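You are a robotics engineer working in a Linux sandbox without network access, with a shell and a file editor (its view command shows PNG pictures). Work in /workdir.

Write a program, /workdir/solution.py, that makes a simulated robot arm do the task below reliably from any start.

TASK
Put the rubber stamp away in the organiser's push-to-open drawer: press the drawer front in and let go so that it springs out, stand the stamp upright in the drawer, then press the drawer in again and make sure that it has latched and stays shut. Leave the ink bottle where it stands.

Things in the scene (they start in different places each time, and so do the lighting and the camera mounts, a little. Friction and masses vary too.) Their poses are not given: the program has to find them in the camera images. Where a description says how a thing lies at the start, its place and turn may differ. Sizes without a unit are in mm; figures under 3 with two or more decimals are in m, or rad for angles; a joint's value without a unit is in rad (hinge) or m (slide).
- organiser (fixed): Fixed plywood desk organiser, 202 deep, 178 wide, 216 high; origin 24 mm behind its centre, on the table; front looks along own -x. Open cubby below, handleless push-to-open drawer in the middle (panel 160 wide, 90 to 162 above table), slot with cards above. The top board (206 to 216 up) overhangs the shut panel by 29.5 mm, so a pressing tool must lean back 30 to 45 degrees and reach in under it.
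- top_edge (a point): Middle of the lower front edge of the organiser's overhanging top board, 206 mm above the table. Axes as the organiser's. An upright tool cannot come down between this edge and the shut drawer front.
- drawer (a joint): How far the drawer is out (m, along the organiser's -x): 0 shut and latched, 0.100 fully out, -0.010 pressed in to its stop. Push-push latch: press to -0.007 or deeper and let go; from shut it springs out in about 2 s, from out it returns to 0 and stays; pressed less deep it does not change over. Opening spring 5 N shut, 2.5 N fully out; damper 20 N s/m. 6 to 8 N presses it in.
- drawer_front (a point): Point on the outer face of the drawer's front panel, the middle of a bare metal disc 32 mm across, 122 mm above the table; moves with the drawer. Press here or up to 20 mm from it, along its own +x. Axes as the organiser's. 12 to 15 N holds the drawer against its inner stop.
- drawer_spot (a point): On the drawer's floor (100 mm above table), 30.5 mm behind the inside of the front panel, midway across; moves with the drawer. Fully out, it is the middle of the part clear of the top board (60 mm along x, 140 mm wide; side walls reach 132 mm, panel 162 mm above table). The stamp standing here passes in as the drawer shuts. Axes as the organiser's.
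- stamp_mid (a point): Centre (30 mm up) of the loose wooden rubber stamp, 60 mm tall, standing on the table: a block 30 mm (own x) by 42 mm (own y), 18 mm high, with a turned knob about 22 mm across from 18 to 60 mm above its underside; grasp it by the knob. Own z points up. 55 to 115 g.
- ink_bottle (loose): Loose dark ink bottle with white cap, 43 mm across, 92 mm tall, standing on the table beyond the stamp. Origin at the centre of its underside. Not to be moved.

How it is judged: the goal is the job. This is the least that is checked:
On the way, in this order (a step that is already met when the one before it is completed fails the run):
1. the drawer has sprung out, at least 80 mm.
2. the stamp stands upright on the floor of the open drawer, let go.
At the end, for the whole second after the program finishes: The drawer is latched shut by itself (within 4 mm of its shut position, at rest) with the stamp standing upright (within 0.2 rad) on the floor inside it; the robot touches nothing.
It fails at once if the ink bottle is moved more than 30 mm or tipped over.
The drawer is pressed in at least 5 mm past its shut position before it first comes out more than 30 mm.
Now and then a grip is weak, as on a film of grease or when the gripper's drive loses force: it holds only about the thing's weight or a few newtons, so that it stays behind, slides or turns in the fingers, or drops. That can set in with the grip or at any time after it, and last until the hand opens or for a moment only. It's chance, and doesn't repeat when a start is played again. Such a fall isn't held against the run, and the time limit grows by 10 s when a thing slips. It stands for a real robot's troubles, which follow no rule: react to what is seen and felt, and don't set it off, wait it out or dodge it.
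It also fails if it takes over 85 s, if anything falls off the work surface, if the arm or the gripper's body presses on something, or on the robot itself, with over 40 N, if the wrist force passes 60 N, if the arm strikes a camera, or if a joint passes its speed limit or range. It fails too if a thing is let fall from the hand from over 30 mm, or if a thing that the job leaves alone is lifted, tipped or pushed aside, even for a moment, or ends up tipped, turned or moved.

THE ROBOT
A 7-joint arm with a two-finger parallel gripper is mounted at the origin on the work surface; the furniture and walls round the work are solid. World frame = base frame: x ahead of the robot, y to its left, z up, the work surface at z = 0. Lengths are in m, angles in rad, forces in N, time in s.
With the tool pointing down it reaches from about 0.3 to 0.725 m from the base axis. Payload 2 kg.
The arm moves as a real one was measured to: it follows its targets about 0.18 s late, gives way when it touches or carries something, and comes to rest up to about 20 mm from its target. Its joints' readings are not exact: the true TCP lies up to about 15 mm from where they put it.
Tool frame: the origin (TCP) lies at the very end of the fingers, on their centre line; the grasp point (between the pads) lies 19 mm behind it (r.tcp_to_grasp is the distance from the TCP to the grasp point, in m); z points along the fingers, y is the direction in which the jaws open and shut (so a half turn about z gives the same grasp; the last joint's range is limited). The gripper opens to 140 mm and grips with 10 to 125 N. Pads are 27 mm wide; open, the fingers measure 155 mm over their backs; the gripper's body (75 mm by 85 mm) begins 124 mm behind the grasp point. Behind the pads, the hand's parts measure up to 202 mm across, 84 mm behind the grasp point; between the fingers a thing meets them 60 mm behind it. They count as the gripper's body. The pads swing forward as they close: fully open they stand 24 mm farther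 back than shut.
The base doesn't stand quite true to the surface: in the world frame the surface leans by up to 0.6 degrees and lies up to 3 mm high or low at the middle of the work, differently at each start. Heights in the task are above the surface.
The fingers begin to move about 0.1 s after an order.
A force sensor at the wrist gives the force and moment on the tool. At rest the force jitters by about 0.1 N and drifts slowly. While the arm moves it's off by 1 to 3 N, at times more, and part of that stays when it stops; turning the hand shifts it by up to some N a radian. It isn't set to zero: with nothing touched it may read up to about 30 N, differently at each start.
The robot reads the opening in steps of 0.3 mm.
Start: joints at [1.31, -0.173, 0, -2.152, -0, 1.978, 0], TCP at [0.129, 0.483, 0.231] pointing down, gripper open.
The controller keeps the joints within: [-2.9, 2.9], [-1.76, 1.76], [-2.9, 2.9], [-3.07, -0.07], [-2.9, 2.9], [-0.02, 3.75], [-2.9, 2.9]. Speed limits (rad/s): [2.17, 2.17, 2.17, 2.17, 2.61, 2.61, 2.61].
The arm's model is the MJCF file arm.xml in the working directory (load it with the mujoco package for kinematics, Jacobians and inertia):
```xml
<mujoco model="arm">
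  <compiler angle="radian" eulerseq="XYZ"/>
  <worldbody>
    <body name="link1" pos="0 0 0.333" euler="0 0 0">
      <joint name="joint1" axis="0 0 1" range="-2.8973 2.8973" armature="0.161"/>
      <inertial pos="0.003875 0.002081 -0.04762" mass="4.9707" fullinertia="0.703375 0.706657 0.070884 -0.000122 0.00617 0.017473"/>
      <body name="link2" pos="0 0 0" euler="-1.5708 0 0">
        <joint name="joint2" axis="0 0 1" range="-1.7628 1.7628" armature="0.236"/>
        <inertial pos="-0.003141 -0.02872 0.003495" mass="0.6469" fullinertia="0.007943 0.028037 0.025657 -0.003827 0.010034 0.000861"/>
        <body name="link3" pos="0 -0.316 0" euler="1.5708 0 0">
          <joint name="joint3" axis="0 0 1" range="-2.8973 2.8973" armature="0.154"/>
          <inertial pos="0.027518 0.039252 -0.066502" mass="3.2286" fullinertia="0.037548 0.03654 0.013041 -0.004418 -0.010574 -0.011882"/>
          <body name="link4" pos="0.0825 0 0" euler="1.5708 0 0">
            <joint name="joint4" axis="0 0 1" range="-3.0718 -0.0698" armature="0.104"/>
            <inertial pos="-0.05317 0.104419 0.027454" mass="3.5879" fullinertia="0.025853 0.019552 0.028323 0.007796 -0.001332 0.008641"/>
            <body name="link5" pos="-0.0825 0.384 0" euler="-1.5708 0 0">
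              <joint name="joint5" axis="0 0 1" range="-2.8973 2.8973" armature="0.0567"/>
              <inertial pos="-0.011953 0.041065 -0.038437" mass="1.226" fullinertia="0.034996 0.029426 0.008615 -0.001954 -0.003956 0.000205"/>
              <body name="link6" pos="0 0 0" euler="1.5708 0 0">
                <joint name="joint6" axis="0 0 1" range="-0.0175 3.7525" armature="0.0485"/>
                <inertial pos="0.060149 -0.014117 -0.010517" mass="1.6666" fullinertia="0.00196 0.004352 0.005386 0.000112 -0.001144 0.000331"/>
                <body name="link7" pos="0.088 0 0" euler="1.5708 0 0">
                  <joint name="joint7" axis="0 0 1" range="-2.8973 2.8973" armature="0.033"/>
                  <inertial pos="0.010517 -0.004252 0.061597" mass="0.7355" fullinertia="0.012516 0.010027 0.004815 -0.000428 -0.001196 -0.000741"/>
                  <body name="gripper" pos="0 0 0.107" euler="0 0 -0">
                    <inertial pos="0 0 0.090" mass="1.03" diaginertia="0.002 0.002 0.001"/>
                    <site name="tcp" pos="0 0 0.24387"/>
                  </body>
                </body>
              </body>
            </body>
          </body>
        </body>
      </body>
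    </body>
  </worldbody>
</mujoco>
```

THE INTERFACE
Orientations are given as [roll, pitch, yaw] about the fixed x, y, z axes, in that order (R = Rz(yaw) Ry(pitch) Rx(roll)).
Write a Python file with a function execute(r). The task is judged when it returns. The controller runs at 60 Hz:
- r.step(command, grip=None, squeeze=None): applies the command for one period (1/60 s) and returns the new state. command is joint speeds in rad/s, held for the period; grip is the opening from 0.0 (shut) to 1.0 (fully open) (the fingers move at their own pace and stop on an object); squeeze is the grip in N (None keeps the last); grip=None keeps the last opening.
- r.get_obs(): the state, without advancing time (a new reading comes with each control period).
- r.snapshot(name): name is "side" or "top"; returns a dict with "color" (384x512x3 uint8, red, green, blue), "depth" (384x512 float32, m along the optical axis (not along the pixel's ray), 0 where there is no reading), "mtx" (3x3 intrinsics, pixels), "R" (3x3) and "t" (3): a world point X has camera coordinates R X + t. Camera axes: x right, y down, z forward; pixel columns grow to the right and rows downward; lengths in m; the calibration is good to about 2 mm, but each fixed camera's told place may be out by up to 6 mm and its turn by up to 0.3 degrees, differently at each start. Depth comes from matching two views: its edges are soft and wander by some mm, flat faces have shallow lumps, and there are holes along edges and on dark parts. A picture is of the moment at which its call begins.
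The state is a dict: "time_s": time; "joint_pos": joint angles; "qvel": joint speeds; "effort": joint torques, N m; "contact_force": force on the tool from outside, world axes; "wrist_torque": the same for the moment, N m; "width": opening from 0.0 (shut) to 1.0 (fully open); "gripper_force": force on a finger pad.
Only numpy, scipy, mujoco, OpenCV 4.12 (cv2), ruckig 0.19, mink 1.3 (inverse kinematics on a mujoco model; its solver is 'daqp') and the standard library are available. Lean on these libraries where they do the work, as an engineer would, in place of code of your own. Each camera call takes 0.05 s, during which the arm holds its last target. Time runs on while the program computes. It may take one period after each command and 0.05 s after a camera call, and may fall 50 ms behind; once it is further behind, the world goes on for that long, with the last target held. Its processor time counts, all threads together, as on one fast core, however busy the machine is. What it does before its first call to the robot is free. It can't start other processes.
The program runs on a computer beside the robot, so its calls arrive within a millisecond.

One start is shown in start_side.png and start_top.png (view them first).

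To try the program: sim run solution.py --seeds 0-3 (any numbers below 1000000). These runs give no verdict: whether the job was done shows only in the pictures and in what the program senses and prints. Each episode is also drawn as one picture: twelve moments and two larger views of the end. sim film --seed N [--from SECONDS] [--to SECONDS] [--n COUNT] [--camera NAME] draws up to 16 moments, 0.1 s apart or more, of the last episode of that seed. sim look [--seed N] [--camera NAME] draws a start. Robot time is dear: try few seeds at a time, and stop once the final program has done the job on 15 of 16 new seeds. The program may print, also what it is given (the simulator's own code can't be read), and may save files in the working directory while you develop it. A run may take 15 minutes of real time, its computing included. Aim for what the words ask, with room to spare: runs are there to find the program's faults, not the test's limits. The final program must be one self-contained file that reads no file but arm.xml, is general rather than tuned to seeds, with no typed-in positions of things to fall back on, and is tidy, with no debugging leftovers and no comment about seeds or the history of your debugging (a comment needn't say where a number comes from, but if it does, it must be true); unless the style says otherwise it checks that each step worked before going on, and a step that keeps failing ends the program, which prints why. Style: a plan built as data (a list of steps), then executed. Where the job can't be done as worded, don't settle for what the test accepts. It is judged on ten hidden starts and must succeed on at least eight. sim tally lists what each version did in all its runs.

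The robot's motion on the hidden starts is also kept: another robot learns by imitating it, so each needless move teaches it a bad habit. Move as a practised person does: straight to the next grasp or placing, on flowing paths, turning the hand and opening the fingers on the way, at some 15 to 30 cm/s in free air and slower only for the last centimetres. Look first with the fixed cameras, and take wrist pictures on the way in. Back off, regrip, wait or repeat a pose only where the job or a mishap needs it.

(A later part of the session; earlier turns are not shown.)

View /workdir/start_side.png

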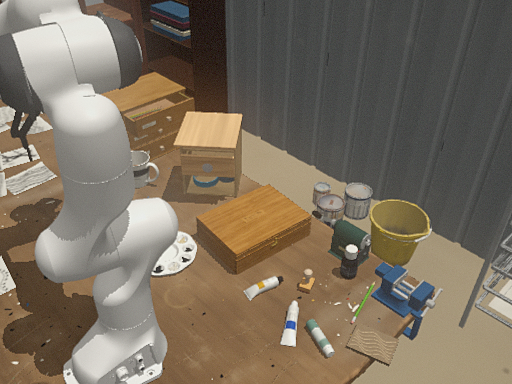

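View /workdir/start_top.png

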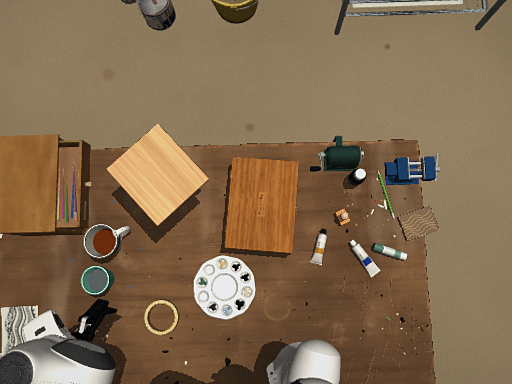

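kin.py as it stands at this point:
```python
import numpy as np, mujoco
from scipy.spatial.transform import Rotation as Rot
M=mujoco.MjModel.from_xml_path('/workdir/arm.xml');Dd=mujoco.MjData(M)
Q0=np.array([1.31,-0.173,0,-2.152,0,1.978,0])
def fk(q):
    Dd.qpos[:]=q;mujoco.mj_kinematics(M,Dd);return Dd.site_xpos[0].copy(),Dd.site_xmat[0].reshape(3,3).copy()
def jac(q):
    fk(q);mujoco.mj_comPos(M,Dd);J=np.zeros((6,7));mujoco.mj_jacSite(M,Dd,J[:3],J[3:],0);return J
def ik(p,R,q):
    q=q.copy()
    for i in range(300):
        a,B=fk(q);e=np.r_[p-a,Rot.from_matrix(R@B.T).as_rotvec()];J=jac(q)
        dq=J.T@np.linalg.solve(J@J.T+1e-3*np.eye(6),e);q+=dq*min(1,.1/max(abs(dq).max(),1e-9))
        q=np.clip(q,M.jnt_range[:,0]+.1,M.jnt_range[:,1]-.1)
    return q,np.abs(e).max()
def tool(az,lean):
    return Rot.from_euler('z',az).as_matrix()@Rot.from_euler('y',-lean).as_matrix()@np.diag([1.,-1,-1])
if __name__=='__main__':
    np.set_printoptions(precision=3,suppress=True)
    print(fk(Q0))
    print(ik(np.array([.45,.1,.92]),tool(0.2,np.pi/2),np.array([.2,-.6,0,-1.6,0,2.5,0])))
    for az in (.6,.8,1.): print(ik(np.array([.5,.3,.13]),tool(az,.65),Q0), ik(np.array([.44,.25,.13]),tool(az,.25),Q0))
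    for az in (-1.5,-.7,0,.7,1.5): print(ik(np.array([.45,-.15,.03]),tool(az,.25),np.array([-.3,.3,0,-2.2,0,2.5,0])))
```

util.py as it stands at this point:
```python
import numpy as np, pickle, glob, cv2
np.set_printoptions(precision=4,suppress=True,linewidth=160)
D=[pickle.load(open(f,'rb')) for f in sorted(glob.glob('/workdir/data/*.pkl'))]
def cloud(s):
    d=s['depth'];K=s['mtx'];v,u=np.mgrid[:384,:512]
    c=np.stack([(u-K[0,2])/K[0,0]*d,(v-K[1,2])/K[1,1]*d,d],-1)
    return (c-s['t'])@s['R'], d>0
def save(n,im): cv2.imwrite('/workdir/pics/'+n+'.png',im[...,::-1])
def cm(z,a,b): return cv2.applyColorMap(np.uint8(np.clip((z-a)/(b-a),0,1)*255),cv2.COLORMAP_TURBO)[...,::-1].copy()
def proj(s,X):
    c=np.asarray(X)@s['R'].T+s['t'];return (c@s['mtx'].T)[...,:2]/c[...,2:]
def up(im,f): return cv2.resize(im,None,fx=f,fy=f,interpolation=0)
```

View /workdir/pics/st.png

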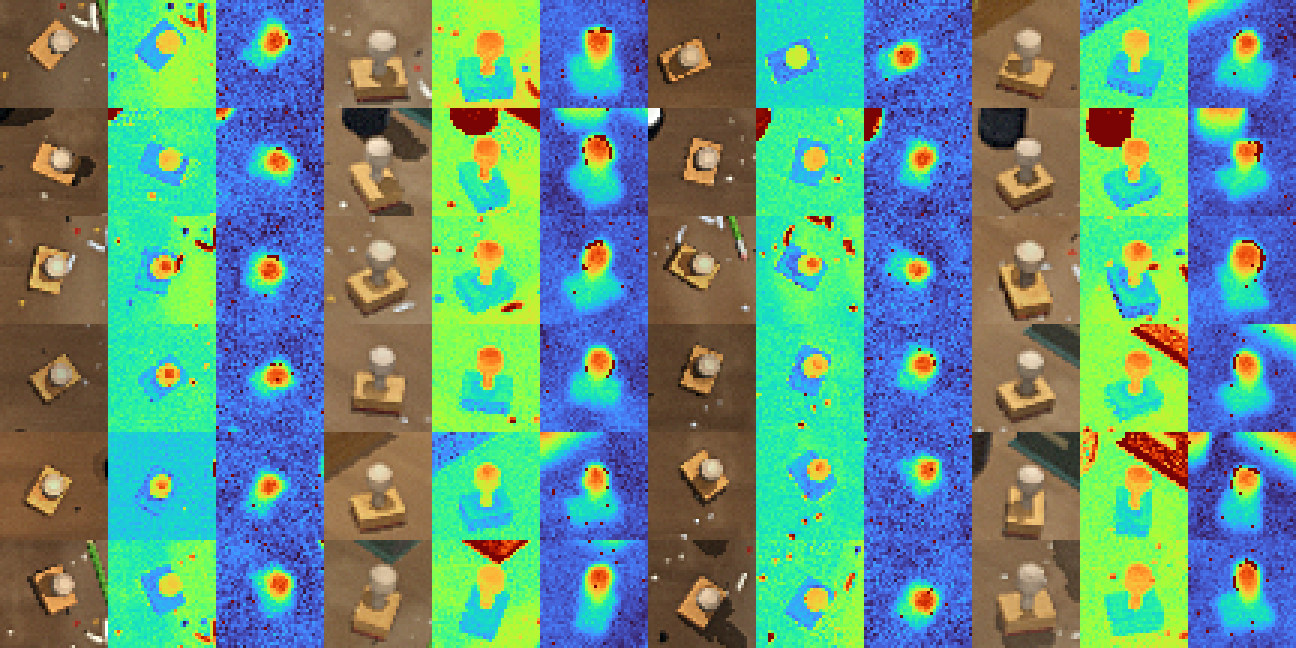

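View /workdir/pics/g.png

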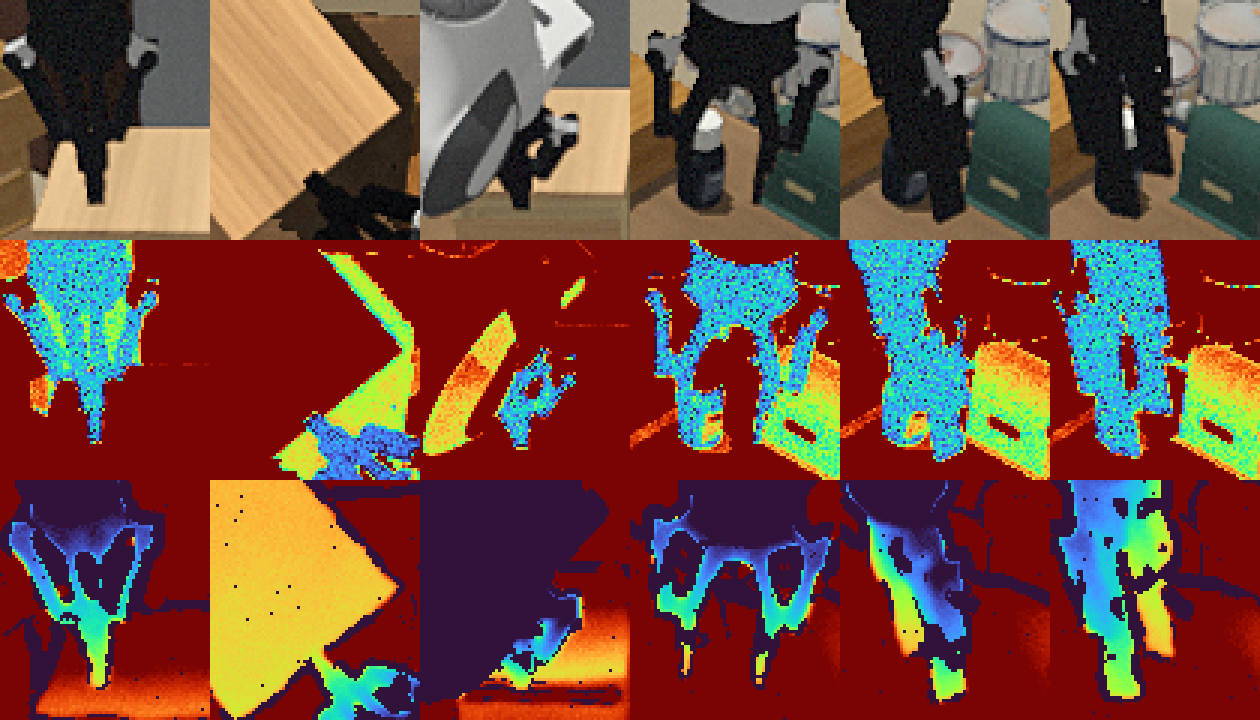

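```bash
cd /workdir; cat > local.py <<'E'
import numpy as np, mujoco, pickle
from kin import Q0
KQ=np.array([42,45,47,36,36,22,15.]);DQ=np.array([6,8,4,7,4.6,1.8,1.8]);FR=np.array([.75,.9,.75,.87,.64,.75,.42])
class Sim:
    def __init__(s,dl=3,ks=1,ds=1,fs=1,q=Q0):
        s.m=mujoco.MjModel.from_xml_path('/workdir/arm.xml');s.m.opt.timestep=1/600;s.m.opt.gravity[:]=0
        s.m.dof_frictionloss[:]=FR*fs;s.m.dof_solimp[:,:2]=.999;s.m.dof_solref[:,0]=.004
        s.d=mujoco.MjData(s.m);s.d.qpos[:]=q;s.t=q.copy();s.h=[q.copy()]*(dl+1);s.ks=ks;s.ds=ds;s.J=np.zeros((3,7));mujoco.mj_forward(s.m,s.d);s.log=[]
    def get_obs(s): return dict(time_s=s.d.time,joint_pos=s.d.qpos.copy(),qvel=s.d.qvel.copy(),contact_force=np.zeros(3),width=0.,gripper_force=0.)
    def step(s,v,grip=None,squeeze=None):
        s.t=s.t+np.clip(v,-2.17,2.17)/60;s.h=s.h[1:]+[s.t]
        for i in range(10):
            mujoco.mj_jacSite(s.m,s.d,s.J,None,0);JJ=s.J.T@s.J
            s.d.qfrc_applied[:]=s.ks*(np.diag(KQ)+205*JJ)@(s.h[0]-s.d.qpos)-s.ds*(np.diag(DQ)+24*JJ)@s.d.qvel+s.d.qfrc_bias+[0,.6,0,-.2,0,0,0]
            mujoco.mj_step(s.m,s.d)
        return s.get_obs()
if __name__=='__main__':
    log,_=pickle.load(open('log/ex1.pkl','rb'));C=np.array([c for c,_ in log])[:270];Q=np.array([o['joint_pos'] for _,o in log])[:270]
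    for dl in (0,1,2,3,4):
        s=Sim(dl,q=Q[0]);o=np.array([s.step((c-s.t)*60)['joint_pos'] for c in C]);print(dl,((o-Q).std(0)*1000).round(1))
E
python local.py
cat > tune.py <<'E'
from local import *
from kin import *
from scipy.ndimage import convolve1d
W=np.array([[.129,.483,.231,1.31,0],[.42,.22,.18,.8,.5],[.46,.26,.11,.8,.61],[.5,.3,.11,.8,.61]]);sp=[.27,.2,.04]
P=[W[0]]*30
for a,b,v in zip(W,W[1:],sp): P+=list(np.linspace(a,b,int(np.linalg.norm((b-a)[:3])/v*60)))
P+=[W[-1]]*80;k=np.hanning(32);P=convolve1d(np.array(P),k/k.sum(),axis=0,mode='nearest')
q=Q0;R=[]
for p in P: q=ik(p[:3],tool(p[3],p[4]),q)[0];R.append(q)
R=np.array(R);V=np.gradient(R,axis=0)*60;A=np.gradient(V,axis=0)*60
def run(kp,kd,ki,fc,ke,**kw):
    s=Sim(**kw);o=s.get_obs();I=np.zeros(7);E=[];vs=[]
    for i in range(len(R)-4):
        e=R[i]-o['joint_pos'];de=V[i]-o['qvel'];j=i+3
        J=jac(R[j])[:3];JJ=J.T@J;mujoco.mj_forward(M,Dd);ma=np.zeros(7);mujoco.mj_mulM(M,Dd,ma,A[j])
        tau=(np.diag(DQ)+24*JJ)@V[j]+ma+fc*FR*np.tanh((V[j]+ke*e)/.03)
        I+=ki*e/60
        t=R[j]+np.linalg.solve(np.diag(KQ)+205*JJ,tau)+kp*e+kd*de+I
        o=s.step((t-s.t)*60);E.append(np.linalg.norm(fk(o['joint_pos'])[0]-P[i+1,:3]));vs.append(abs(o['qvel']).max())
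    E=np.array(E)*1000;return '%5.1f %4.1f %4.1f %4.1f %.3f'%(E.max(),E[-110:-70].max(),E[-55],E[-20:].max(),max(vs[-20:]))
for g in [(1,.05,2,.8,3),(1,.1,3,.8,3),(1.5,.1,3,.8,3),(1.5,.15,4,.8,3),(2,.15,4,.8,0),(1,.1,3,.8,6),(1.5,.1,4,.7,0)]:
    print(g,' | '.join(run(*g,**kw) for kw in (dict(dl=2),dict(dl=3,fs=.7),dict(dl=4,ds=.8),dict(dl=1,fs=1.4,ds=1.3))))
E
python tune.py
```

```text
0 [15.9 13.2  3.8  2.2  0.  11.3  0. ]
1 [11.8 10.6  3.8  2.   0.   9.7  0. ]
2 [8.  8.1 3.8 3.1 0.  8.1 0. ]
3 [4.9 5.9 3.8 4.5 0.  6.7 0. ]
4 [4.6 4.2 3.8 6.1 0.  5.6 0. ]
(1, 0.05, 2, 0.8, 3)   2.0  0.7  0.7  0.6 0.002 |   2.1  0.4  0.5  0.5 0.002 |   4.4  0.5  0.3  0.6 0.003 |   5.2  1.5  0.5  0.7 0.002
(1, 0.1, 3, 0.8, 3)   1.7  0.5  0.5  0.4 0.005 |   1.9  0.3  0.5  0.5 0.003 |   6.4  0.5  0.3  0.3 0.004 |   4.9  0.7  0.7  0.7 0.008
(1.5, 0.1, 3, 0.8, 3)   1.5  0.5  0.5  0.4 0.004 |   1.8  0.3  0.4  0.4 0.003 |  12.9  8.7  4.1  8.9 0.749 |   4.1  0.9  0.6  0.5 0.006
(1.5, 0.15, 4, 0.8, 3)   3.0  0.4  0.5  0.4 0.004 |   8.5  4.1  4.3  4.5 0.486 |  44.7 12.5  8.7  9.7 0.936 |   3.9  0.7  0.7  0.5 0.006
(2, 0.15, 4, 0.8, 0)   4.3  0.5  0.5  0.4 0.005 |  13.6  5.1  3.8  4.2 0.464 |  67.4 42.1 35.0 39.2 2.383 |   3.4  0.6  0.5  0.6 0.010
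(1, 0.1, 3, 0.8, 6)   1.7  0.5  0.4  0.4 0.002 |   1.9  0.4  0.5  0.5 0.002 |   6.2  0.5  0.3  0.4 0.002 |   4.9  0.8  0.9  0.6 0.007
(1.5, 0.1, 4, 0.7, 0)   1.4  0.3  0.4  0.4 0.008 |   1.9  0.2  0.3  0.4 0.005 |  12.6  1.4  0.5  0.6 0.015 |   4.3  0.8  0.7  0.5 0.013
```

```bash
cd /workdir; cat > solution.py <<'E'
"""Put the rubber stamp away in the organiser's push-to-open drawer.

All positions are in the table frame: the top camera's frame, levelled so that the work surface is z = 0.
The side camera is registered to that frame on the organiser and the stamp, and the arm is registered to it
by finding its black fingers in the pictures while it moves.  The job itself is the list PLAN at the end.
"""
from collections import deque, namedtuple
from itertools import product

import cv2
import mink
import mujoco
import numpy as np
from scipy import ndimage
from scipy.optimize import least_squares, minimize
from scipy.spatial import cKDTree
from scipy.spatial.transform import Rotation

cv2.setNumThreads(1)
DT = 1 / 60

# Organiser, in a frame on the table under the middle of the top board's front edge, x pointing inwards.
BOARD_DEPTH, BOARD_WIDTH, BOARD_TOP = 0.202, 0.178, 0.216
PANEL_X, PANEL_TOP, PRESS_Z = 0.0295, 0.162, 0.119
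TRAVEL, OVERTRAVEL = 0.100, 0.010
SPOT_X, FLOOR_Z = -0.0305, 0.100

# Stamp, in its own frame.
BLOCK = np.array([0.030, 0.042, 0.018])
KNOB_Z, KNOB_R, NECK_R = 0.048, 0.012, 0.006

# Hand.
FULL_OPENING, PAD_HALF_WIDTH = 0.140, 0.0135
OPENING = 0.050
GRIP_FORCE, PRESS_FORCE, TOUCH_FORCE = 40.0, 14.0, 4.0
PRESS_LEAN, CARRY_LEAN = np.radians(35), np.radians(12)

# Speeds in m/s, and rad/s for turning the hand.
FAST, NEAR, CREEP, TURN = 0.28, 0.12, 0.035, 1.2


class Failure(Exception):
    """A step did not do what it was meant to."""


def unit(v):
    return v / np.linalg.norm(v)


def wrap(angle, period=2 * np.pi):
    return (angle + period / 2) % period - period / 2


def rot_z(a):
    c, s = np.cos(a), np.sin(a)
    return np.array([[c, -s, 0], [s, c, 0], [0, 0, 1]])


def rotvec(v):
    return Rotation.from_rotvec(v).as_matrix()


def tool_axes(heading, lean):
    """Tool pointing down with the jaws across `heading`, its wrist leant back from that direction."""
    c, s = np.cos(lean), np.sin(lean)
    return rot_z(heading) @ np.array([[c, 0, s], [0, -1, 0], [s, 0, -c]])


class Frame(namedtuple("Frame", "origin axes")):
    def world(self, p):
        return self.origin + np.asarray(p) @ self.axes.T

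    def local(self, p):
        return (np.asarray(p) - self.origin) @ self.axes

    @property
    def yaw(self):
        return np.arctan2(self.axes[1, 0], self.axes[0, 0])


# ---------------------------------------------------------------------------------------------- cameras

class Camera(namedtuple("Camera", "K R t")):
    def coords(self, p):
        return np.asarray(p) @ self.R.T + self.t

    def project(self, p):
        c = self.coords(p) @ self.K.T
        return c[..., :2] / c[..., 2:]

    def scale(self, p):
        """Pixels per metre at point p."""
        return self.K[0, 0] / self.coords(p)[2]

    def jacobian(self, p):
        c = self.coords(p)
        return (self.K[:2] - np.outer(self.project(p), [0, 0, 1])) @ self.R / c[2]

    def cloud(self, depth):
        """The point seen by each pixel, NaN where there is no reading."""
        v, u = np.indices(depth.shape, dtype=np.float32)
        d = np.where(depth > 0, depth, np.nan)
        c = np.dstack([(u - self.K[0, 2]) / self.K[0, 0] * d, (v - self.K[1, 2]) / self.K[1, 1] * d, d])
        return (c.reshape(-1, 3) @ self.R - self.t @ self.R).reshape(c.shape)

    def moved(self, turn, shift):
        """The same camera after the scene it shows has been turned about the origin and shifted."""
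        R = self.R @ rotvec(turn).T
        return Camera(self.K, R, self.t - R @ shift)


View = namedtuple("View", "camera color depth")


def levelled(camera, depth):
    """Correct a camera so that the work surface it sees is z = 0."""
    p = camera.cloud(depth)[::2, ::2].reshape(-1, 3)
    p = p[(np.abs(p[:, 2]) < 0.03) & (np.hypot(p[:, 0], p[:, 1]) < 0.8)]
    A = np.c_[p[:, :2], np.ones(len(p))]
    plane = np.array([0, 0, np.median(p[:, 2])])
    for band in (0.012, 0.008, 0.005, 0.004, 0.004):
        on = np.abs(p[:, 2] - A @ plane) < band
        plane = np.linalg.lstsq(A[on], p[on, 2], rcond=None)[0]
    return camera.moved([-plane[1], plane[0], 0], np.array([0, 0, -plane[2]]))


def sample(image, uv):
    uv = uv.astype(np.float32)
    return cv2.remap(image, uv[..., 0], uv[..., 1], cv2.INTER_LINEAR, borderMode=cv2.BORDER_REPLICATE)


def blobs(mask, least):
    """Pixel indices of each connected patch of at least `least` pixels."""
    labels, _ = ndimage.label(mask)
    return [i for i in ndimage.value_indices(labels, ignore_value=0).values() if len(i[0]) >= least]


# -------------------------------------------------------------------------------------------- organiser

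def board_frame(pose):
    return Frame(np.array([pose[0], pose[1], 0.0]), rot_z(pose[2]))


BOARD_CORNERS = np.array([[0, -1, 1], [1, -1, 1], [1, 1, 1], [0, 1, 1]]) * [BOARD_DEPTH, BOARD_WIDTH / 2, BOARD_TOP]


def rough_board(view):
    """(x, y, yaw) of the patch that has the top board's height and size; its front faces the robot."""
    cloud = view.camera.cloud(view.depth)
    found = []
    for patch in blobs(np.abs(cloud[..., 2] - BOARD_TOP) < 0.012, 1000):
        centre, size, angle = cv2.minAreaRect(cloud[patch][:, :2].astype(np.float32))
        yaw = np.radians(angle) + (np.pi / 2 if size[1] > size[0] else 0)
        if np.dot(centre, rot_z(yaw)[:2, 0]) < 0:
            yaw += np.pi
        misfit = abs(max(size) - BOARD_DEPTH) + abs(min(size) - BOARD_WIDTH)
        found.append((misfit, *(centre - rot_z(yaw)[:2, 0] * BOARD_DEPTH / 2), wrap(yaw)))
    if not found or min(found)[0] > 0.05:
        raise Failure("the organiser is not in the top picture")
    return np.array(min(found)[1:])


def fit_board(view, pose):
    """Refine (x, y, yaw) on the colour edges round the top board."""
    image = view.color.astype(np.float32)
    along = np.linspace(0.08, 0.92, 24)[:, None]
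    outline = np.vstack([a + along * (b - a) for a, b in zip(BOARD_CORNERS, np.roll(BOARD_CORNERS, -1, 0))])
    for reach in (4.0, 2.0):
        corners = view.camera.project(board_frame(pose).world(BOARD_CORNERS))
        sides = np.roll(corners, -1, 0) - corners
        normals = np.repeat([unit(s[::-1] * [1, -1]) for s in sides], len(along), axis=0)
        normals *= np.sign(normals[0] @ (corners[0] - corners.mean(0)))
        start = view.camera.project(board_frame(pose).world(outline))
        steps = np.arange(-reach, reach + 0.1, 0.25)
        rays = start[:, None] + steps[:, None] * normals[:, None]
        drop = sample(image, rays - 0.7 * normals[:, None]) - sample(image, rays + 0.7 * normals[:, None])
        edges = start + steps[np.linalg.norm(drop, axis=2).argmax(1), None] * normals

        def misfit(x):
            return ((view.camera.project(board_frame(x).world(outline)) - edges) * normals).sum(1)

        pose = least_squares(misfit, pose, loss="cauchy", f_scale=0.4, x_scale=[1, 1, 10]).x
    return pose


def drawer_out(view, organiser):
    """How far out the front panel stands in the side picture, or None if it is hidden."""
    p = organiser.local(view.camera.cloud(view.depth).reshape(-1, 3))
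    out = PANEL_X - p[:, 0]
    panel = ((np.abs(p[:, 1]) < 0.065) & (np.abs(p[:, 2] - 0.126) < 0.022) & (out > -0.02) & (out < TRAVEL + 0.02)
             & (view.color.max(2).ravel() > 50))
    return float(np.median(out[panel])) if panel.sum() > 120 else None


# ------------------------------------------------------------------------------------------------ stamp

BLOCK_CORNERS = np.array(list(product((-0.5, 0.5), (-0.5, 0.5), (0, 1)))) * BLOCK
KNOB = np.array([0, 0, KNOB_Z])


def upright(x, y, z, yaw):
    return Frame(np.array([x, y, z]), rot_z(yaw))


def standing_knobs(view):
    """(x, y) of every small, free-standing lump as high as the stamp's knob."""
    cloud = view.camera.cloud(view.depth)
    z = cloud[..., 2]
    found = []
    for patch in blobs((z > 0.035) & (z < 0.3), 15):
        p = cloud[patch]
        centre = np.median(p, axis=0)
        spread = np.percentile(np.linalg.norm(p[:, :2] - centre[:2], axis=1), 90)
        if 0.042 < np.percentile(p[:, 2], 85) < 0.070 and spread < 0.022:
            found.append(centre[:2])
    return found


def tint(color):
    """Colour features in which shadows count for little."""
    r, g, b = np.moveaxis(color.astype(np.float32) + 2, -1, 0)
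    return np.stack([b / r, g / r, 0.1 * np.log(r)], axis=-1)


class StampPatch:
    """The pixels round the stamp in one view, scored against the stamp's drawn shape."""

    def __init__(self, view, centre, radius=0.05):
        self.camera = view.camera
        self.scale = view.camera.scale(centre)
        half = int(radius * self.scale)
        self.pixels = (np.mgrid[-half:half + 1, -half:half + 1].reshape(2, -1).T
                       + np.round(view.camera.project(centre)))
        self.tint = tint(sample(view.color, self.pixels[None])[0])

    def cover(self, stamp):
        """Share of each pixel covered by the block and by the knob."""
        hull = cv2.convexHull(self.camera.project(stamp.world(BLOCK_CORNERS)).astype(np.float32))[:, 0]
        normals = (np.roll(hull, -1, 0) - hull)[:, ::-1] * [1, -1]
        normals /= np.linalg.norm(normals, axis=1, keepdims=True)
        block = np.clip(0.5 - (normals @ self.pixels.T - (hull * normals).sum(1)[:, None]).max(0), 0, 1)
        ball, foot = self.camera.project(stamp.world([KNOB, [0, 0, BLOCK[2]]]))
        d, neck = self.pixels - ball, foot - ball
        off_neck = d - np.clip(d @ neck / (neck @ neck + 1e-9), 0, 1)[:, None] * neck
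        gap = np.minimum(np.hypot(*d.T) - KNOB_R * self.scale, np.hypot(*off_neck.T) - NECK_R * self.scale)
        knob = np.clip(0.5 - gap, 0, 1)
        return block * (1 - knob), knob

    def paint(self, block, knob, ground):
        """Set what each pixel costs when taken for block or knob rather than for background."""
        def cost(colour, cap):
            return np.minimum(np.linalg.norm(self.tint - colour, axis=1), cap)
        self.colours = block, knob
        self.block_cost = cost(block, 0.2) - cost(ground, 0.12)
        self.knob_cost = cost(knob, 0.2) - cost(ground, 0.12)

    def learn(self, stamp):
        block, knob = self.cover(stamp)
        self.paint(*(np.median(self.tint[part], axis=0) for part in (block > 0.9, knob > 0.9, block + knob == 0)))

    def cost(self, stamp):
        block, knob = self.cover(stamp)
        return block @ self.block_cost + knob @ self.knob_cost


def refine(cost, start, steps):
    simplex = np.vstack([np.zeros(len(start)), np.eye(len(start))])
    fit = minimize(lambda x: cost(start + x * steps), simplex[0], method="Nelder-Mead",
                   options=dict(initial_simplex=simplex, xatol=0.05, fatol=np.inf, maxfev=80))
    return fit.fun, start + fit.x * steps


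def fit_standing_stamp(views, guesses):
    """Fit the stamp standing on the table: one place for each view, and a yaw common to both."""
    patches = [StampPatch(view, np.r_[xy, 0.03]) for view, xy in zip(views, guesses)]
    places, yaw = list(guesses), 0.0
    yaws = np.radians(np.arange(0, 180, 7.5))
    for _ in range(2):
        for i, patch in enumerate(patches):
            patch.learn(upright(*places[i], 0, yaw))
            places[i] = refine(lambda xy: patch.cost(upright(*xy, 0, yaw)), places[i], 0.003)[1]
        yaw = min(yaws, key=lambda a: sum(p.cost(upright(*xy, 0, a)) for p, xy in zip(patches, places)))
        yaws = yaw + np.radians(np.arange(-20, 21, 2))
    costs = [p.cost(upright(*xy, 0, yaw)) for p, xy in zip(patches, places)]
    return max(costs), [upright(*xy, 0, yaw) for xy in places], [p.colours for p in patches]


def find_standing_stamp(top, side):
    """The stamp as each view shows it, and its colours there."""
    pairs = product(standing_knobs(top), standing_knobs(side))
    fits = [fit_standing_stamp((top, side), pair) for pair in pairs if np.linalg.norm(pair[0] - pair[1]) < 0.03]
    if not fits or min(fit[0] for fit in fits) > -4:
        raise Failure("the stamp is not in the pictures")
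    return min(fits, key=lambda fit: fit[0])[1:]


def register(camera, pixels, points):
    """Nudge a camera so that it shows `points` at `pixels`."""
    def misfit(x):
        return np.r_[(camera.moved(x[:3], x[3:]).project(points) - pixels).ravel() / 0.3, x[:3] / 0.005, x[3:] / 0.01]
    x = least_squares(misfit, np.zeros(6)).x
    return camera.moved(x[:3], x[3:])


# ------------------------------------------------------------------------------------------------- hand

def finger_parts(opening):
    """Both fingers as convex solids in the tool frame (outline measured from close-up pictures)."""
    y = opening / 2
    z = np.sqrt(0.01 - (y - 0.0047) ** 2) - 0.1

    def bar(a, b, half):
        n = unit(np.subtract(b, a))[::-1] * [half, -half]
        return [a + n, a - n, b + n, b - n]

    knuckle, hinge = np.array([y + 0.023, z - 0.074]), np.array([y + 0.008, z - 0.070])
    outlines = [list(product((y, y + 0.0075), (z, z - 0.035))),
                list(product((y, y + 0.0125), (z - 0.035, z - 0.070))),
                bar(hinge, knuckle, 0.005),
                bar(hinge, np.array([0.0127, -0.170]), 0.0058),
                bar(knuckle, np.array([0.049 + y / 4, -0.145]), 0.0055)]
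    return np.array([[(x, side * a, b) for a, b in outline for x in (-PAD_HALF_WIDTH, PAD_HALF_WIDTH)]
                     for outline in outlines for side in (-1, 1)])


HAND_BODY = np.array(list(product((-0.022, 0.022), (-0.075, 0.075), (-0.125, -0.26))))
BLACK = 36


def silhouette(camera, solids, corner, shape, fine=4):
    canvas = np.zeros((shape[0] * fine, shape[1] * fine), np.uint8)
    for points in (camera.project(solids) - corner + 0.5) * fine - 0.5:
        cv2.fillConvexPoly(canvas, cv2.convexHull(np.int32(np.round(points * 16))), 255, shift=4)
    return cv2.resize(canvas, shape[::-1], interpolation=cv2.INTER_AREA).astype(np.float32) / 255


def match_fingers(view, empty, tool, opening, reach):
    """Pixel shift from the expected to the seen fingers, and its covariance; None if they can't be made out.

    `empty` is the same camera's picture of the work without the hand in it.
    """
    parts = tool.world(finger_parts(opening))
    pixels = view.camera.project(parts).reshape(-1, 2)
    low, high = np.int32(pixels.min(0)) - 5, np.int32(pixels.max(0)) + 6
    if (low < reach).any() or (high + reach > view.depth.shape[::-1]).any():
        return None
    shape = tuple((high - low)[::-1])
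    model = silhouette(view.camera, parts, low, shape)
    body = silhouette(view.camera, tool.world(HAND_BODY)[None], low, shape)
    used = np.float32((cv2.dilate(model, np.ones((7, 7))) > 0) & (body == 0))

    window = np.s_[low[1] - reach:high[1] + reach, low[0] - reach:high[0] + reach]
    level = view.color[window].max(2).astype(np.float32)
    near = np.ones((3, 3), np.uint8)
    core = level < BLACK
    bright = np.maximum(cv2.dilate(level, near), BLACK + 10)
    dark = np.clip((bright - level) / (bright - 22), 0, 1) * cv2.dilate(np.uint8(core), near)
    dark[core] = 1
    depth = view.depth[window]
    in_front = (depth > 0) & (depth < view.camera.coords(tool.origin)[2] - 0.15)
    valid = np.float32((cv2.dilate(np.uint8(in_front), np.ones((5, 5), np.uint8)) == 0)
                       & (empty.color[window].max(2) > BLACK + 8))

    def correlate(image, template):
        return cv2.matchTemplate(image, template, cv2.TM_CCORR)

    count = correlate(valid, used)
    error = correlate(valid * dark ** 2, used) - 2 * correlate(valid * dark, used * model) + correlate(valid, used * model ** 2)
    misfit = (error + 5) / (count + 10)
    v, u = np.unravel_index(misfit.argmin(), misfit.shape)
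    if min(u, v) < 1 or max(u, v) >= 2 * reach or misfit[v, u] > 0.07:
        return None
    around = misfit[v - 1:v + 2, u - 1:u + 2].astype(float)
    dv, du = np.mgrid[-1:2, -1:2].reshape(2, -1)
    c = np.linalg.lstsq(np.c_[du ** 2 / 2, du * dv, dv ** 2 / 2, du, dv, np.ones(9)], around.ravel(), rcond=None)[0]
    curvature = np.array([[c[0], c[1]], [c[1], c[2]]])
    if np.linalg.eigvalsh(curvature)[0] < 0.002:
        return None
    shift = np.array([u, v]) - reach - np.clip(np.linalg.solve(curvature, c[3:5]), -1, 1)
    return shift, 0.2 * misfit[v, u] * np.linalg.inv(curvature) + 0.3 ** 2 * np.eye(2)


class HandEye:
    """Kalman filter on what separates the arm's readings from the table frame: 7 joint offsets, a turn, a shift."""

    def __init__(self, model):
        self.model, self.data = model, mujoco.MjData(model)
        self.x = np.zeros(13)
        self.P = np.diag(np.full(13, 0.007 ** 2))

    def nominal(self, q):
        self.data.qpos[:] = q
        mujoco.mj_kinematics(self.model, self.data)
        return Frame(self.data.site_xpos[0].copy(), self.data.site_xmat[0].reshape(3, 3).copy())

    def tool(self, q):
        tool, turn = self.nominal(q + self.x[:7]), rotvec(self.x[7:10])
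        return Frame(turn @ tool.origin + self.x[10:], turn @ tool.axes)

    def sensitivity(self, q, point):
        self.nominal(q + self.x[:7])
        return np.hstack([np.cross(self.data.xaxis, point - self.data.xanchor).T, np.cross(np.eye(3), point).T, np.eye(3)])

    def update(self, H, innovation, noise):
        S = H @ self.P @ H.T + noise
        if innovation @ np.linalg.solve(S, innovation) > 25:
            return False
        gain = self.P @ H.T @ np.linalg.inv(S)
        self.x = self.x + gain @ innovation
        self.P = self.P - gain @ H @ self.P
        return True

    def observe(self, view, empty, obs):
        """Look for the fingers in a view taken at `obs`; tells whether they were seen."""
        q = obs["joint_pos"]
        tool = self.tool(q)
        point = tool.world([0, 0, -0.04])
        H = view.camera.jacobian(point) @ self.sensitivity(q, point)
        reach = int(np.clip(3 * np.sqrt(np.diag(H @ self.P @ H.T).max()) + 3, 4, 16))
        match = match_fingers(view, empty, tool, obs["width"] * FULL_OPENING, reach)
        if match is None:
            return False
        blur = H[:, :7] @ obs["qvel"] * 0.005
        return self.update(H, match[0], match[1] + np.outer(blur, blur))


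# -------------------------------------------------------------------------------------------------- arm

Waypoint = namedtuple("Waypoint", "position heading lean speed opening", defaults=[None])


def flowing_path(start, waypoints):
    """Poses (x, y, z, heading, lean), one for each period, through the waypoints with rounded corners.

    Also gives the number of the waypoint that each pose is heading for.
    """
    knots = np.array([start] + [[*w.position, w.heading, w.lean] for w in waypoints])
    legs = np.diff(knots, axis=0)
    durations = np.maximum(np.linalg.norm(legs[:, :3], axis=1) / [w.speed for w in waypoints],
                           np.linalg.norm(legs[:, 3:], axis=1) / TURN)
    times = np.r_[0, np.cumsum(durations + 1e-6)]
    kernel = np.hanning(29)
    t = np.arange(-(len(kernel) // 2), times[-1] / DT + len(kernel) // 2 + 1) * DT
    straight = np.column_stack([np.interp(t, times, column) for column in knots.T])
    poses = ndimage.convolve1d(straight, kernel / kernel.sum(), axis=0, mode="nearest")
    return poses, np.clip(np.searchsorted(times, t) - 1, 0, len(waypoints) - 1)


class Arm:
    """Follows tool paths closely by making up for the servo's lag, damping and friction (fitted to a logged run)."""

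    STIFFNESS, TOOL_STIFFNESS = np.diag([42, 45, 47, 36, 36, 22, 15.0]), 205.0
    DAMPING, TOOL_DAMPING = np.diag([6, 8, 4, 7, 4.6, 1.8, 1.8]), 24.0
    FRICTION = np.array([0.6, 0.72, 0.6, 0.7, 0.5, 0.6, 0.34])
    MAX_SPEED = 0.85 * np.array([2.17] * 4 + [2.61] * 3)
    LEAD = 3

    def __init__(self, robot):
        self.robot = robot
        self.model = mujoco.MjModel.from_xml_path("arm.xml")
        self.hand_eye = HandEye(self.model)
        self.ik = mink.Configuration(self.model)
        self.reach = mink.FrameTask("tcp", "site", position_cost=1.0, orientation_cost=0.5)
        self.posture = mink.PostureTask(self.model, cost=[0, 0, 0.02, 0, 0, 0, 0])
        self.posture.set_target(np.zeros(7))
        self.limits = [mink.ConfigurationLimit(self.model, min_distance_from_limits=0.08)]

        self.obs = robot.get_obs()
        self.target = self.obs["joint_pos"].copy()
        self.integral = np.zeros(7)
        self.forces = deque([self.obs["contact_force"]], maxlen=20)
        self.opening, self.squeeze = FULL_OPENING, GRIP_FORCE
        self.correction = np.zeros((2, 3))
        self.ik.update(self.target)
        self.joints = deque([self.target] * (self.LEAD + 1), maxlen=self.LEAD + 1)
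        tool = self.tool()
        self.pose = np.r_[tool.origin, tool.yaw, 0.0]

    def tool(self):
        return self.hand_eye.tool(self.obs["joint_pos"])

    def force(self, periods=3):
        return np.mean(list(self.forces)[-periods:], axis=0)

    def width(self):
        return self.obs["width"] * FULL_OPENING

    def aim(self, pose):
        """Advance the joint reference by one period; changes in the hand-eye estimate are eased in."""
        q = self.joints[-1]
        wanted = self.hand_eye.tool(q).origin - self.hand_eye.nominal(q).origin
        self.correction += 12 * DT * ([wanted, self.correction[0]] - self.correction)
        rotation = mink.SO3.from_matrix(tool_axes(*pose[3:]))
        self.reach.set_target(mink.SE3.from_rotation_and_translation(rotation, pose[:3] - self.correction[1]))
        self.posture.set_target(q * [1, 1, 0.98, 1, 1, 1, 1])
        speed = mink.solve_ik(self.ik, [self.reach, self.posture], DT, "daqp", damping=1e-5, limits=self.limits)
        self.ik.integrate_inplace(speed / max(1, 1.3 * np.abs(speed / self.MAX_SPEED).max()), DT)
        self.joints.append(self.ik.q)
        self.pose = pose

    def servo(self):
        """Send one command."""
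        q = np.array(self.joints)
        error = q[0] - self.obs["joint_pos"]
        speeds = np.diff(q, axis=0) / DT
        J, inertial = np.zeros((3, 7)), np.zeros(7)
        mujoco.mj_forward(self.model, self.ik.data)
        mujoco.mj_jacSite(self.model, self.ik.data, J, None, 0)
        mujoco.mj_mulM(self.model, self.ik.data, inertial, np.clip((speeds[-1] - speeds[0]) / (2 * DT), -4, 4))
        torque = ((self.DAMPING + self.TOOL_DAMPING * J.T @ J) @ speeds[-1] + inertial
                  + self.FRICTION * np.tanh((speeds[-1] + 4 * error) / 0.03))
        self.integral = np.clip(self.integral + 2.5 * DT * error, -0.05, 0.05)
        target = (q[-1] + np.linalg.solve(self.STIFFNESS + self.TOOL_STIFFNESS * J.T @ J, torque)
                  + error + 0.04 * (speeds[0] - self.obs["qvel"]) + self.integral)
        target = np.clip(target, *(self.model.jnt_range + [0.02, -0.02]).T)
        command = np.clip((target - self.target) / DT, -self.MAX_SPEED, self.MAX_SPEED)
        self.target = self.target + command * DT
        self.obs = self.robot.step(command, grip=self.opening / FULL_OPENING, squeeze=self.squeeze)
        self.forces.append(self.obs["contact_force"])

    def move(self, waypoints, watch=None):
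        """Follow a path.  `watch(leg)` is called each period and ends the move by returning True."""
        poses, legs = flowing_path(self.pose, waypoints)
        self.obs = self.robot.get_obs()
        done, clock = 0, self.obs["time_s"] - DT
        while done < len(poses):
            due = int(np.clip(round((self.obs["time_s"] - clock) / DT), 1, 4))
            for pose in poses[done:done + due]:
                self.aim(pose)
            done, clock = done + due, self.obs["time_s"]
            leg = legs[min(done, len(poses)) - 1]
            if waypoints[leg].opening is not None:
                self.opening = waypoints[leg].opening
            self.servo()
            if watch and watch(leg):
                return True
            self.obs = self.robot.get_obs()
        return False

    def hold(self, seconds, until=None):
        for _ in range(round(seconds / DT)):
            self.aim(self.pose)
            self.servo()
            if until and until():
                return True
        return False


class Push:
    """Feels for a force against `direction`, zeroing the sensor for as long as the tool is short of `point`."""

    def __init__(self, arm, direction, point):
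        self.arm, self.direction, self.point = arm, direction, point
        self.zero = arm.force(20)

    def force(self):
        if (self.arm.tool().origin - self.point) @ self.direction < 0:
            self.zero = self.arm.force(10)
        return (self.zero - self.arm.force()) @ self.direction


# -------------------------------------------------------------------------------------------------- job

class Job:
    """What is known about the scene, and the steps that act on it."""

    def __init__(self, robot):
        self.robot, self.arm = robot, Arm(robot)
        self.cameras, self.empty = {}, {}
        self.last_look = 0.0

    # Seeing

    def view(self, name):
        self.arm.obs = self.robot.get_obs()
        self.last_look = self.arm.obs["time_s"]
        shot = self.robot.snapshot(name)
        if name not in self.cameras:
            self.cameras[name] = levelled(Camera(shot["mtx"], shot["R"], shot["t"]), shot["depth"])
        return View(self.cameras[name], shot["color"], shot["depth"])

    def look_due(self, interval=0.2):
        return self.arm.obs["time_s"] - self.last_look > interval

    def sight_fingers(self, name):
        return self.arm.hand_eye.observe(self.view(name), self.empty[name], self.arm.obs)

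    def survey(self):
        top, side = self.view("top"), self.view("side")
        board = fit_board(top, rough_board(top))
        self.organiser = board_frame(board)
        (self.stamp, side_stamp), self.colours = find_standing_stamp(top, side)
        side_board = board_frame(fit_board(side, rough_board(side)))
        seen = np.vstack([side_board.world(BOARD_CORNERS), side_stamp.world([KNOB] * 4)])
        true = np.vstack([self.organiser.world(BOARD_CORNERS), self.stamp.world([KNOB] * 4)])
        self.cameras["side"] = register(side.camera, side.camera.project(seen), true)
        self.empty = {"top": top, "side": side._replace(camera=self.cameras["side"])}
        self.shut_reading = drawer_out(self.empty["side"], self.organiser)
        if self.shut_reading is None or abs(self.shut_reading) > 0.02:
            raise Failure("no shut drawer front is seen under the organiser's top board")

    def drawer(self):
        out = drawer_out(self.view("side"), self.organiser)
        return None if out is None else out - self.shut_reading

    # Waypoints

    def at_organiser(self, x, y, z, lean, speed, opening=None):
        return Waypoint(self.organiser.world([x, y, z]), self.organiser.yaw, lean, speed, opening)

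    def at_panel(self, x, z, lean, speed, opening=None):
        """The shut fingertips' leading edge at (x, z) in the organiser's frame."""
        return self.at_organiser(x - PAD_HALF_WIDTH * np.cos(lean), 0, z - PAD_HALF_WIDTH * np.sin(lean), lean, speed, opening)

    def plan_grasp(self):
        """Choose the heading that leaves the open fingers room and needs little turning."""
        cloud = np.vstack([v.camera.cloud(v.depth).reshape(-1, 3) for v in self.empty.values()])
        knob = self.stamp.world(KNOB)
        away = np.linalg.norm(cloud[:, :2] - knob[:2], axis=1)
        obstacles = cKDTree(cloud[(away > 0.034) & (away < 0.2) & (cloud[:, 2] > 0.024)])
        hand = finger_parts(OPENING).reshape(-1, 3) + [0, 0, self.robot.tcp_to_grasp]
        easiest = (np.arctan2(knob[1], knob[0]) + self.organiser.yaw) / 2

        def score(heading):
            room = np.sort(obstacles.query(Frame(knob, tool_axes(heading, CARRY_LEAN)).world(hand), k=4)[0][:, -1])[0]
            skew = abs(wrap(heading - self.stamp.yaw, np.pi))
            return min(room, 0.018) - 0.015 * skew - 0.003 * abs(heading - easiest)

        square = easiest + wrap(self.stamp.yaw - easiest, np.pi)
        headings = [square + flip + skew for flip in (-np.pi, 0, np.pi) for skew in (-0.4, -0.2, 0, 0.2, 0.4)]
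        self.heading = max((h for h in headings if abs(h - easiest) < 2.0), key=score)

    # Steps

    def press(self, approach, start_x):
        """Follow `approach`, then press the drawer against its stop; first contact is expected at `start_x`."""
        inwards = self.organiser.axes[:, 0]
        push = Push(self.arm, inwards, self.at_panel(start_x - 0.015, PRESS_Z, PRESS_LEAN, CREEP).position)
        names = deque(["side", "top"])

        def watch(leg):
            x, y, _ = self.organiser.local(self.arm.tool().origin)
            if abs(y) < 0.08 and x < PANEL_X - 0.015 and self.arm.width() < 0.002 and self.look_due(0.15):
                self.sight_fingers(names[0])
                names.rotate()
            return push.force() > PRESS_FORCE

        path = approach + [self.at_panel(PANEL_X + OVERTRAVEL + 0.03, PRESS_Z, PRESS_LEAN, CREEP)]
        stopped = self.arm.move(path, watch)
        self.arm.hold(0.1)
        tip = self.arm.tool().world([PAD_HALF_WIDTH, 0, 0])
        miss = PANEL_X + OVERTRAVEL - self.organiser.local(tip)[0]
        print("press", stopped, miss, self.organiser.local(tip), push.force())
        if not stopped or abs(miss) > 0.012:
            raise Failure("the drawer's inner stop was not felt where it should be")
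        H = inwards @ self.arm.hand_eye.sensitivity(self.arm.obs["joint_pos"], tip)
        self.arm.hand_eye.update(H[None], np.array([miss]), np.array([[0.002 ** 2]]))

    def press_open(self):
        self.press([self.at_panel(-0.065, 0.150, 0.9 * PRESS_LEAN, FAST, 0.0),
                    self.at_panel(PANEL_X - 0.018, PRESS_Z, PRESS_LEAN, NEAR)], PANEL_X)

    def clear_of_drawer(self):
        return [self.at_panel(-0.030, 0.135, 0.85 * PRESS_LEAN, FAST),
                self.at_panel(-0.070, 0.200, 0.55 * PRESS_LEAN, FAST)]

    def reach_for_stamp(self):
        self.plan_grasp()
        axes = tool_axes(self.heading, CARRY_LEAN)
        grasp = self.stamp.world(KNOB) + axes[:, 2] * self.robot.tcp_to_grasp
        path = self.clear_of_drawer() + [
            Waypoint(grasp + [0, 0, 0.115], self.heading, CARRY_LEAN, FAST, OPENING),
            Waypoint(grasp + [0, 0, 0.045], self.heading, CARRY_LEAN, 0.16),
            Waypoint(grasp, self.heading, CARRY_LEAN, 0.08)]
        seen = dict(fingers=0, out=None)
        push = Push(self.arm, np.array([0, 0, -1.0]), grasp + [0, 0, 0.05])

        def watch(leg):
            position = self.arm.tool().origin
            away = np.linalg.norm((position - grasp)[:2])
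            if away < 0.15 and (seen["out"] or 0) < 0.09 and self.look_due():
                seen["out"] = self.drawer()
                print("out", seen["out"])
                if (seen["out"] or 0) < 0.02:
                    raise Failure("the drawer did not spring out")
            elif away < 0.10 and position[2] > grasp[2] + 0.025 and self.look_due(0.14):
                seen["fingers"] += self.sight_fingers("side")
            return push.force() > 8

        if self.arm.move(path, watch):
            raise Failure("the fingers met something on the way down to the stamp")
        print(seen, self.arm.tool().origin - grasp)

    def grip(self):
        self.arm.opening = 0.0
        self.arm.hold(1.0, until=lambda: self.arm.obs["gripper_force"] > 0.5 * GRIP_FORCE)
        self.arm.hold(0.05)
        print("grip", self.arm.width(), self.arm.obs["gripper_force"])
        if not self.holding():
            raise Failure("the knob is not between the fingers")

    def holding(self):
        return 0.015 < self.arm.width() < 0.030

    def set_down(self):
        start = self.arm.pose[:3]
        skew = wrap(self.heading - self.stamp.yaw, np.pi)
        heading = self.organiser.yaw + skew / 2
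        spot = self.organiser.world([SPOT_X, 0, FLOOR_Z + KNOB_Z]) + tool_axes(heading, CARRY_LEAN)[:, 2] * self.robot.tcp_to_grasp
        back = -self.organiser.axes[:, 0]
        high = PANEL_TOP - FLOOR_Z + 0.030
        path = [Waypoint(start + [0, 0, 0.125], self.heading, CARRY_LEAN, 0.22),
                Waypoint(self.organiser.world([SPOT_X - 0.03, -0.12, spot[2] + high]), heading, CARRY_LEAN, FAST),
                Waypoint(spot + 0.004 * back + [0, 0, high], heading, CARRY_LEAN, 0.22),
                Waypoint(spot + [0, 0, 0.015], heading, CARRY_LEAN, NEAR),
                Waypoint(spot - [0, 0, 0.012], heading, CARRY_LEAN, CREEP)]
        push = Push(self.arm, np.array([0, 0, -1.0]), spot + [0, 0, 0.012])

        def watch(leg):
            if not self.holding():
                raise Failure("the stamp slipped out of the fingers")
            return leg >= 3 and push.force() > TOUCH_FORCE

        touched = self.arm.move(path, watch)
        print("down", touched, self.arm.tool().origin - spot)

    def let_go(self):
        self.arm.opening = OPENING
        self.arm.hold(0.6, until=lambda: self.arm.width() > OPENING - 0.01)

    def press_shut(self):
        out_x = PANEL_X - TRAVEL
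        self.press([self.at_organiser(SPOT_X - 0.008, 0, PANEL_TOP + 0.030, CARRY_LEAN, 0.18),
                    self.at_panel(out_x - 0.025, PANEL_TOP + 0.030, CARRY_LEAN, 0.2, 0.0),
                    self.at_panel(out_x - 0.020, PRESS_Z, CARRY_LEAN, 0.2),
                    self.at_panel(out_x + 0.005, PRESS_Z, 1.2 * CARRY_LEAN, 0.08),
                    self.at_panel(PANEL_X - 0.012, PRESS_Z, PRESS_LEAN, NEAR)], out_x)

    def withdraw(self):
        self.arm.move(self.clear_of_drawer())
        for _ in range(2):
            self.arm.hold(0.3)
            out = self.drawer()
            print("end", out)
            if out is None or abs(out) > 0.006:
                raise Failure("the drawer did not stay shut")


PLAN = [Job.survey, Job.press_open, Job.reach_for_stamp, Job.grip, Job.set_down, Job.let_go, Job.press_shut, Job.withdraw]


def execute(r):
    job = Job(r)
    for step in PLAN:
        try:
            step(job)
            print(step.__name__, job.arm.obs["time_s"])
        except Failure as failure:
            print(step.__name__, failure)
            return
E
cat > t1.py <<'E'
from util import *
import solution as S, time
class R:
    tcp_to_grasp=.0188
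    def __init__(s,d): s.d=d
    def get_obs(s): return s.d['obs']
    def snapshot(s,n): return s.d[n][s.k]
rows=[]
for d in D:
  for k in (0,1):
    r=R(d);r.k=k;j=S.Job(r);t=time.process_time();j.survey();t1=time.process_time();j.plan_grasp()
    side0=S.levelled(S.Camera(d['side'][k]['mtx'],d['side'][k]['R'],d['side'][k]['t']),d['side'][k]['depth'])
    print('%.2f %.3f'%(t1-t,time.process_time()-t1),j.organiser.origin[:2],'%.3f'%j.organiser.yaw,j.stamp.origin[:2],'%.0f %.0f'%(np.degrees(j.stamp.yaw),np.degrees(j.heading)),'%.4f'%j.shut_reading,[round(S.fit_standing_stamp(list(j.empty.values()),[j.stamp.origin[:2]]*2)[0],1)], side0.project(j.stamp.origin)-j.cameras['side'].project(j.stamp.origin))
  t=[]
  for n,v in j.empty.items():
    for c,pts,h,f in ((j.stamp.world([0,0,.03]),j.stamp.world(np.vstack([S.BLOCK_CORNERS,S.KNOB])),15,6),(j.organiser.world([.1,0,.216]),j.organiser.world(S.BOARD_CORNERS),45,2)):
        u=v.camera.project(c).astype(int);f2=f;im=up(v.color[u[1]-h:u[1]+h,u[0]-h:u[0]+h],f)
        for p in v.camera.project(pts): cv2.circle(im,tuple(((p-u+h+.5)*f).astype(int)),2,(0,0,255),-1)
        t.append(im)
  rows.append(np.hstack(t))
save('st',np.vstack([np.hstack(rows[i:i+2]) for i in range(0,12,2)]))
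E
OMP_NUM_THREADS=1 OPENBLAS_NUM_THREADS=1 python t1.py
```

View /workdir/pics/st.png

```text
0.11 0.040 [0.467  0.2528] 0.696 [ 0.4327 -0.2241] 47 47 0.0077 [np.float64(-10.5)] [ 2.4306 -0.3358]
0.11 0.040 [0.4669 0.253 ] 0.696 [ 0.4327 -0.2241] 47 47 0.0090 [np.float64(-10.5)] [ 2.4335 -0.1877]
0.11 0.032 [0.4665 0.3135] 0.936 [ 0.442 -0.062] 23 23 0.0070 [np.float64(-8.4)] [-4.6058 -0.2201]
0.10 0.032 [0.4666 0.3135] 0.937 [ 0.442  -0.0619] 23 23 0.0067 [np.float64(-8.1)] [-4.6447 -0.2732]
0.10 0.030 [0.4312 0.2941] 0.722 [ 0.4762 -0.154 ] 152 -28 0.0038 [np.float64(-8.5)] [2.075  2.2087]
0.09 0.027 [0.4311 0.2939] 0.724 [ 0.4761 -0.154 ] 152 -28 0.0025 [np.float64(-8.4)] [2.0584 2.108 ]
0.09 0.030 [0.4736 0.2884] 0.875 [ 0.4564 -0.1221] 75 75 0.0089 [np.float64(-9.1)] [0.6289 1.5729]
Traceback (most recent call last):
  File "/workdir/t1.py", line 11, in <module>
    r=R(d);r.k=k;j=S.Job(r);t=time.process_time();j.survey();t1=time.process_time();j.plan_grasp()
                                                  ~~~~~~~~^^
  File "/workdir/solution.py", line 600, in survey
    raise Failure("no shut drawer front is seen under the organiser's top board")
solution.Failure: no shut drawer front is seen under the organiser's top board
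```

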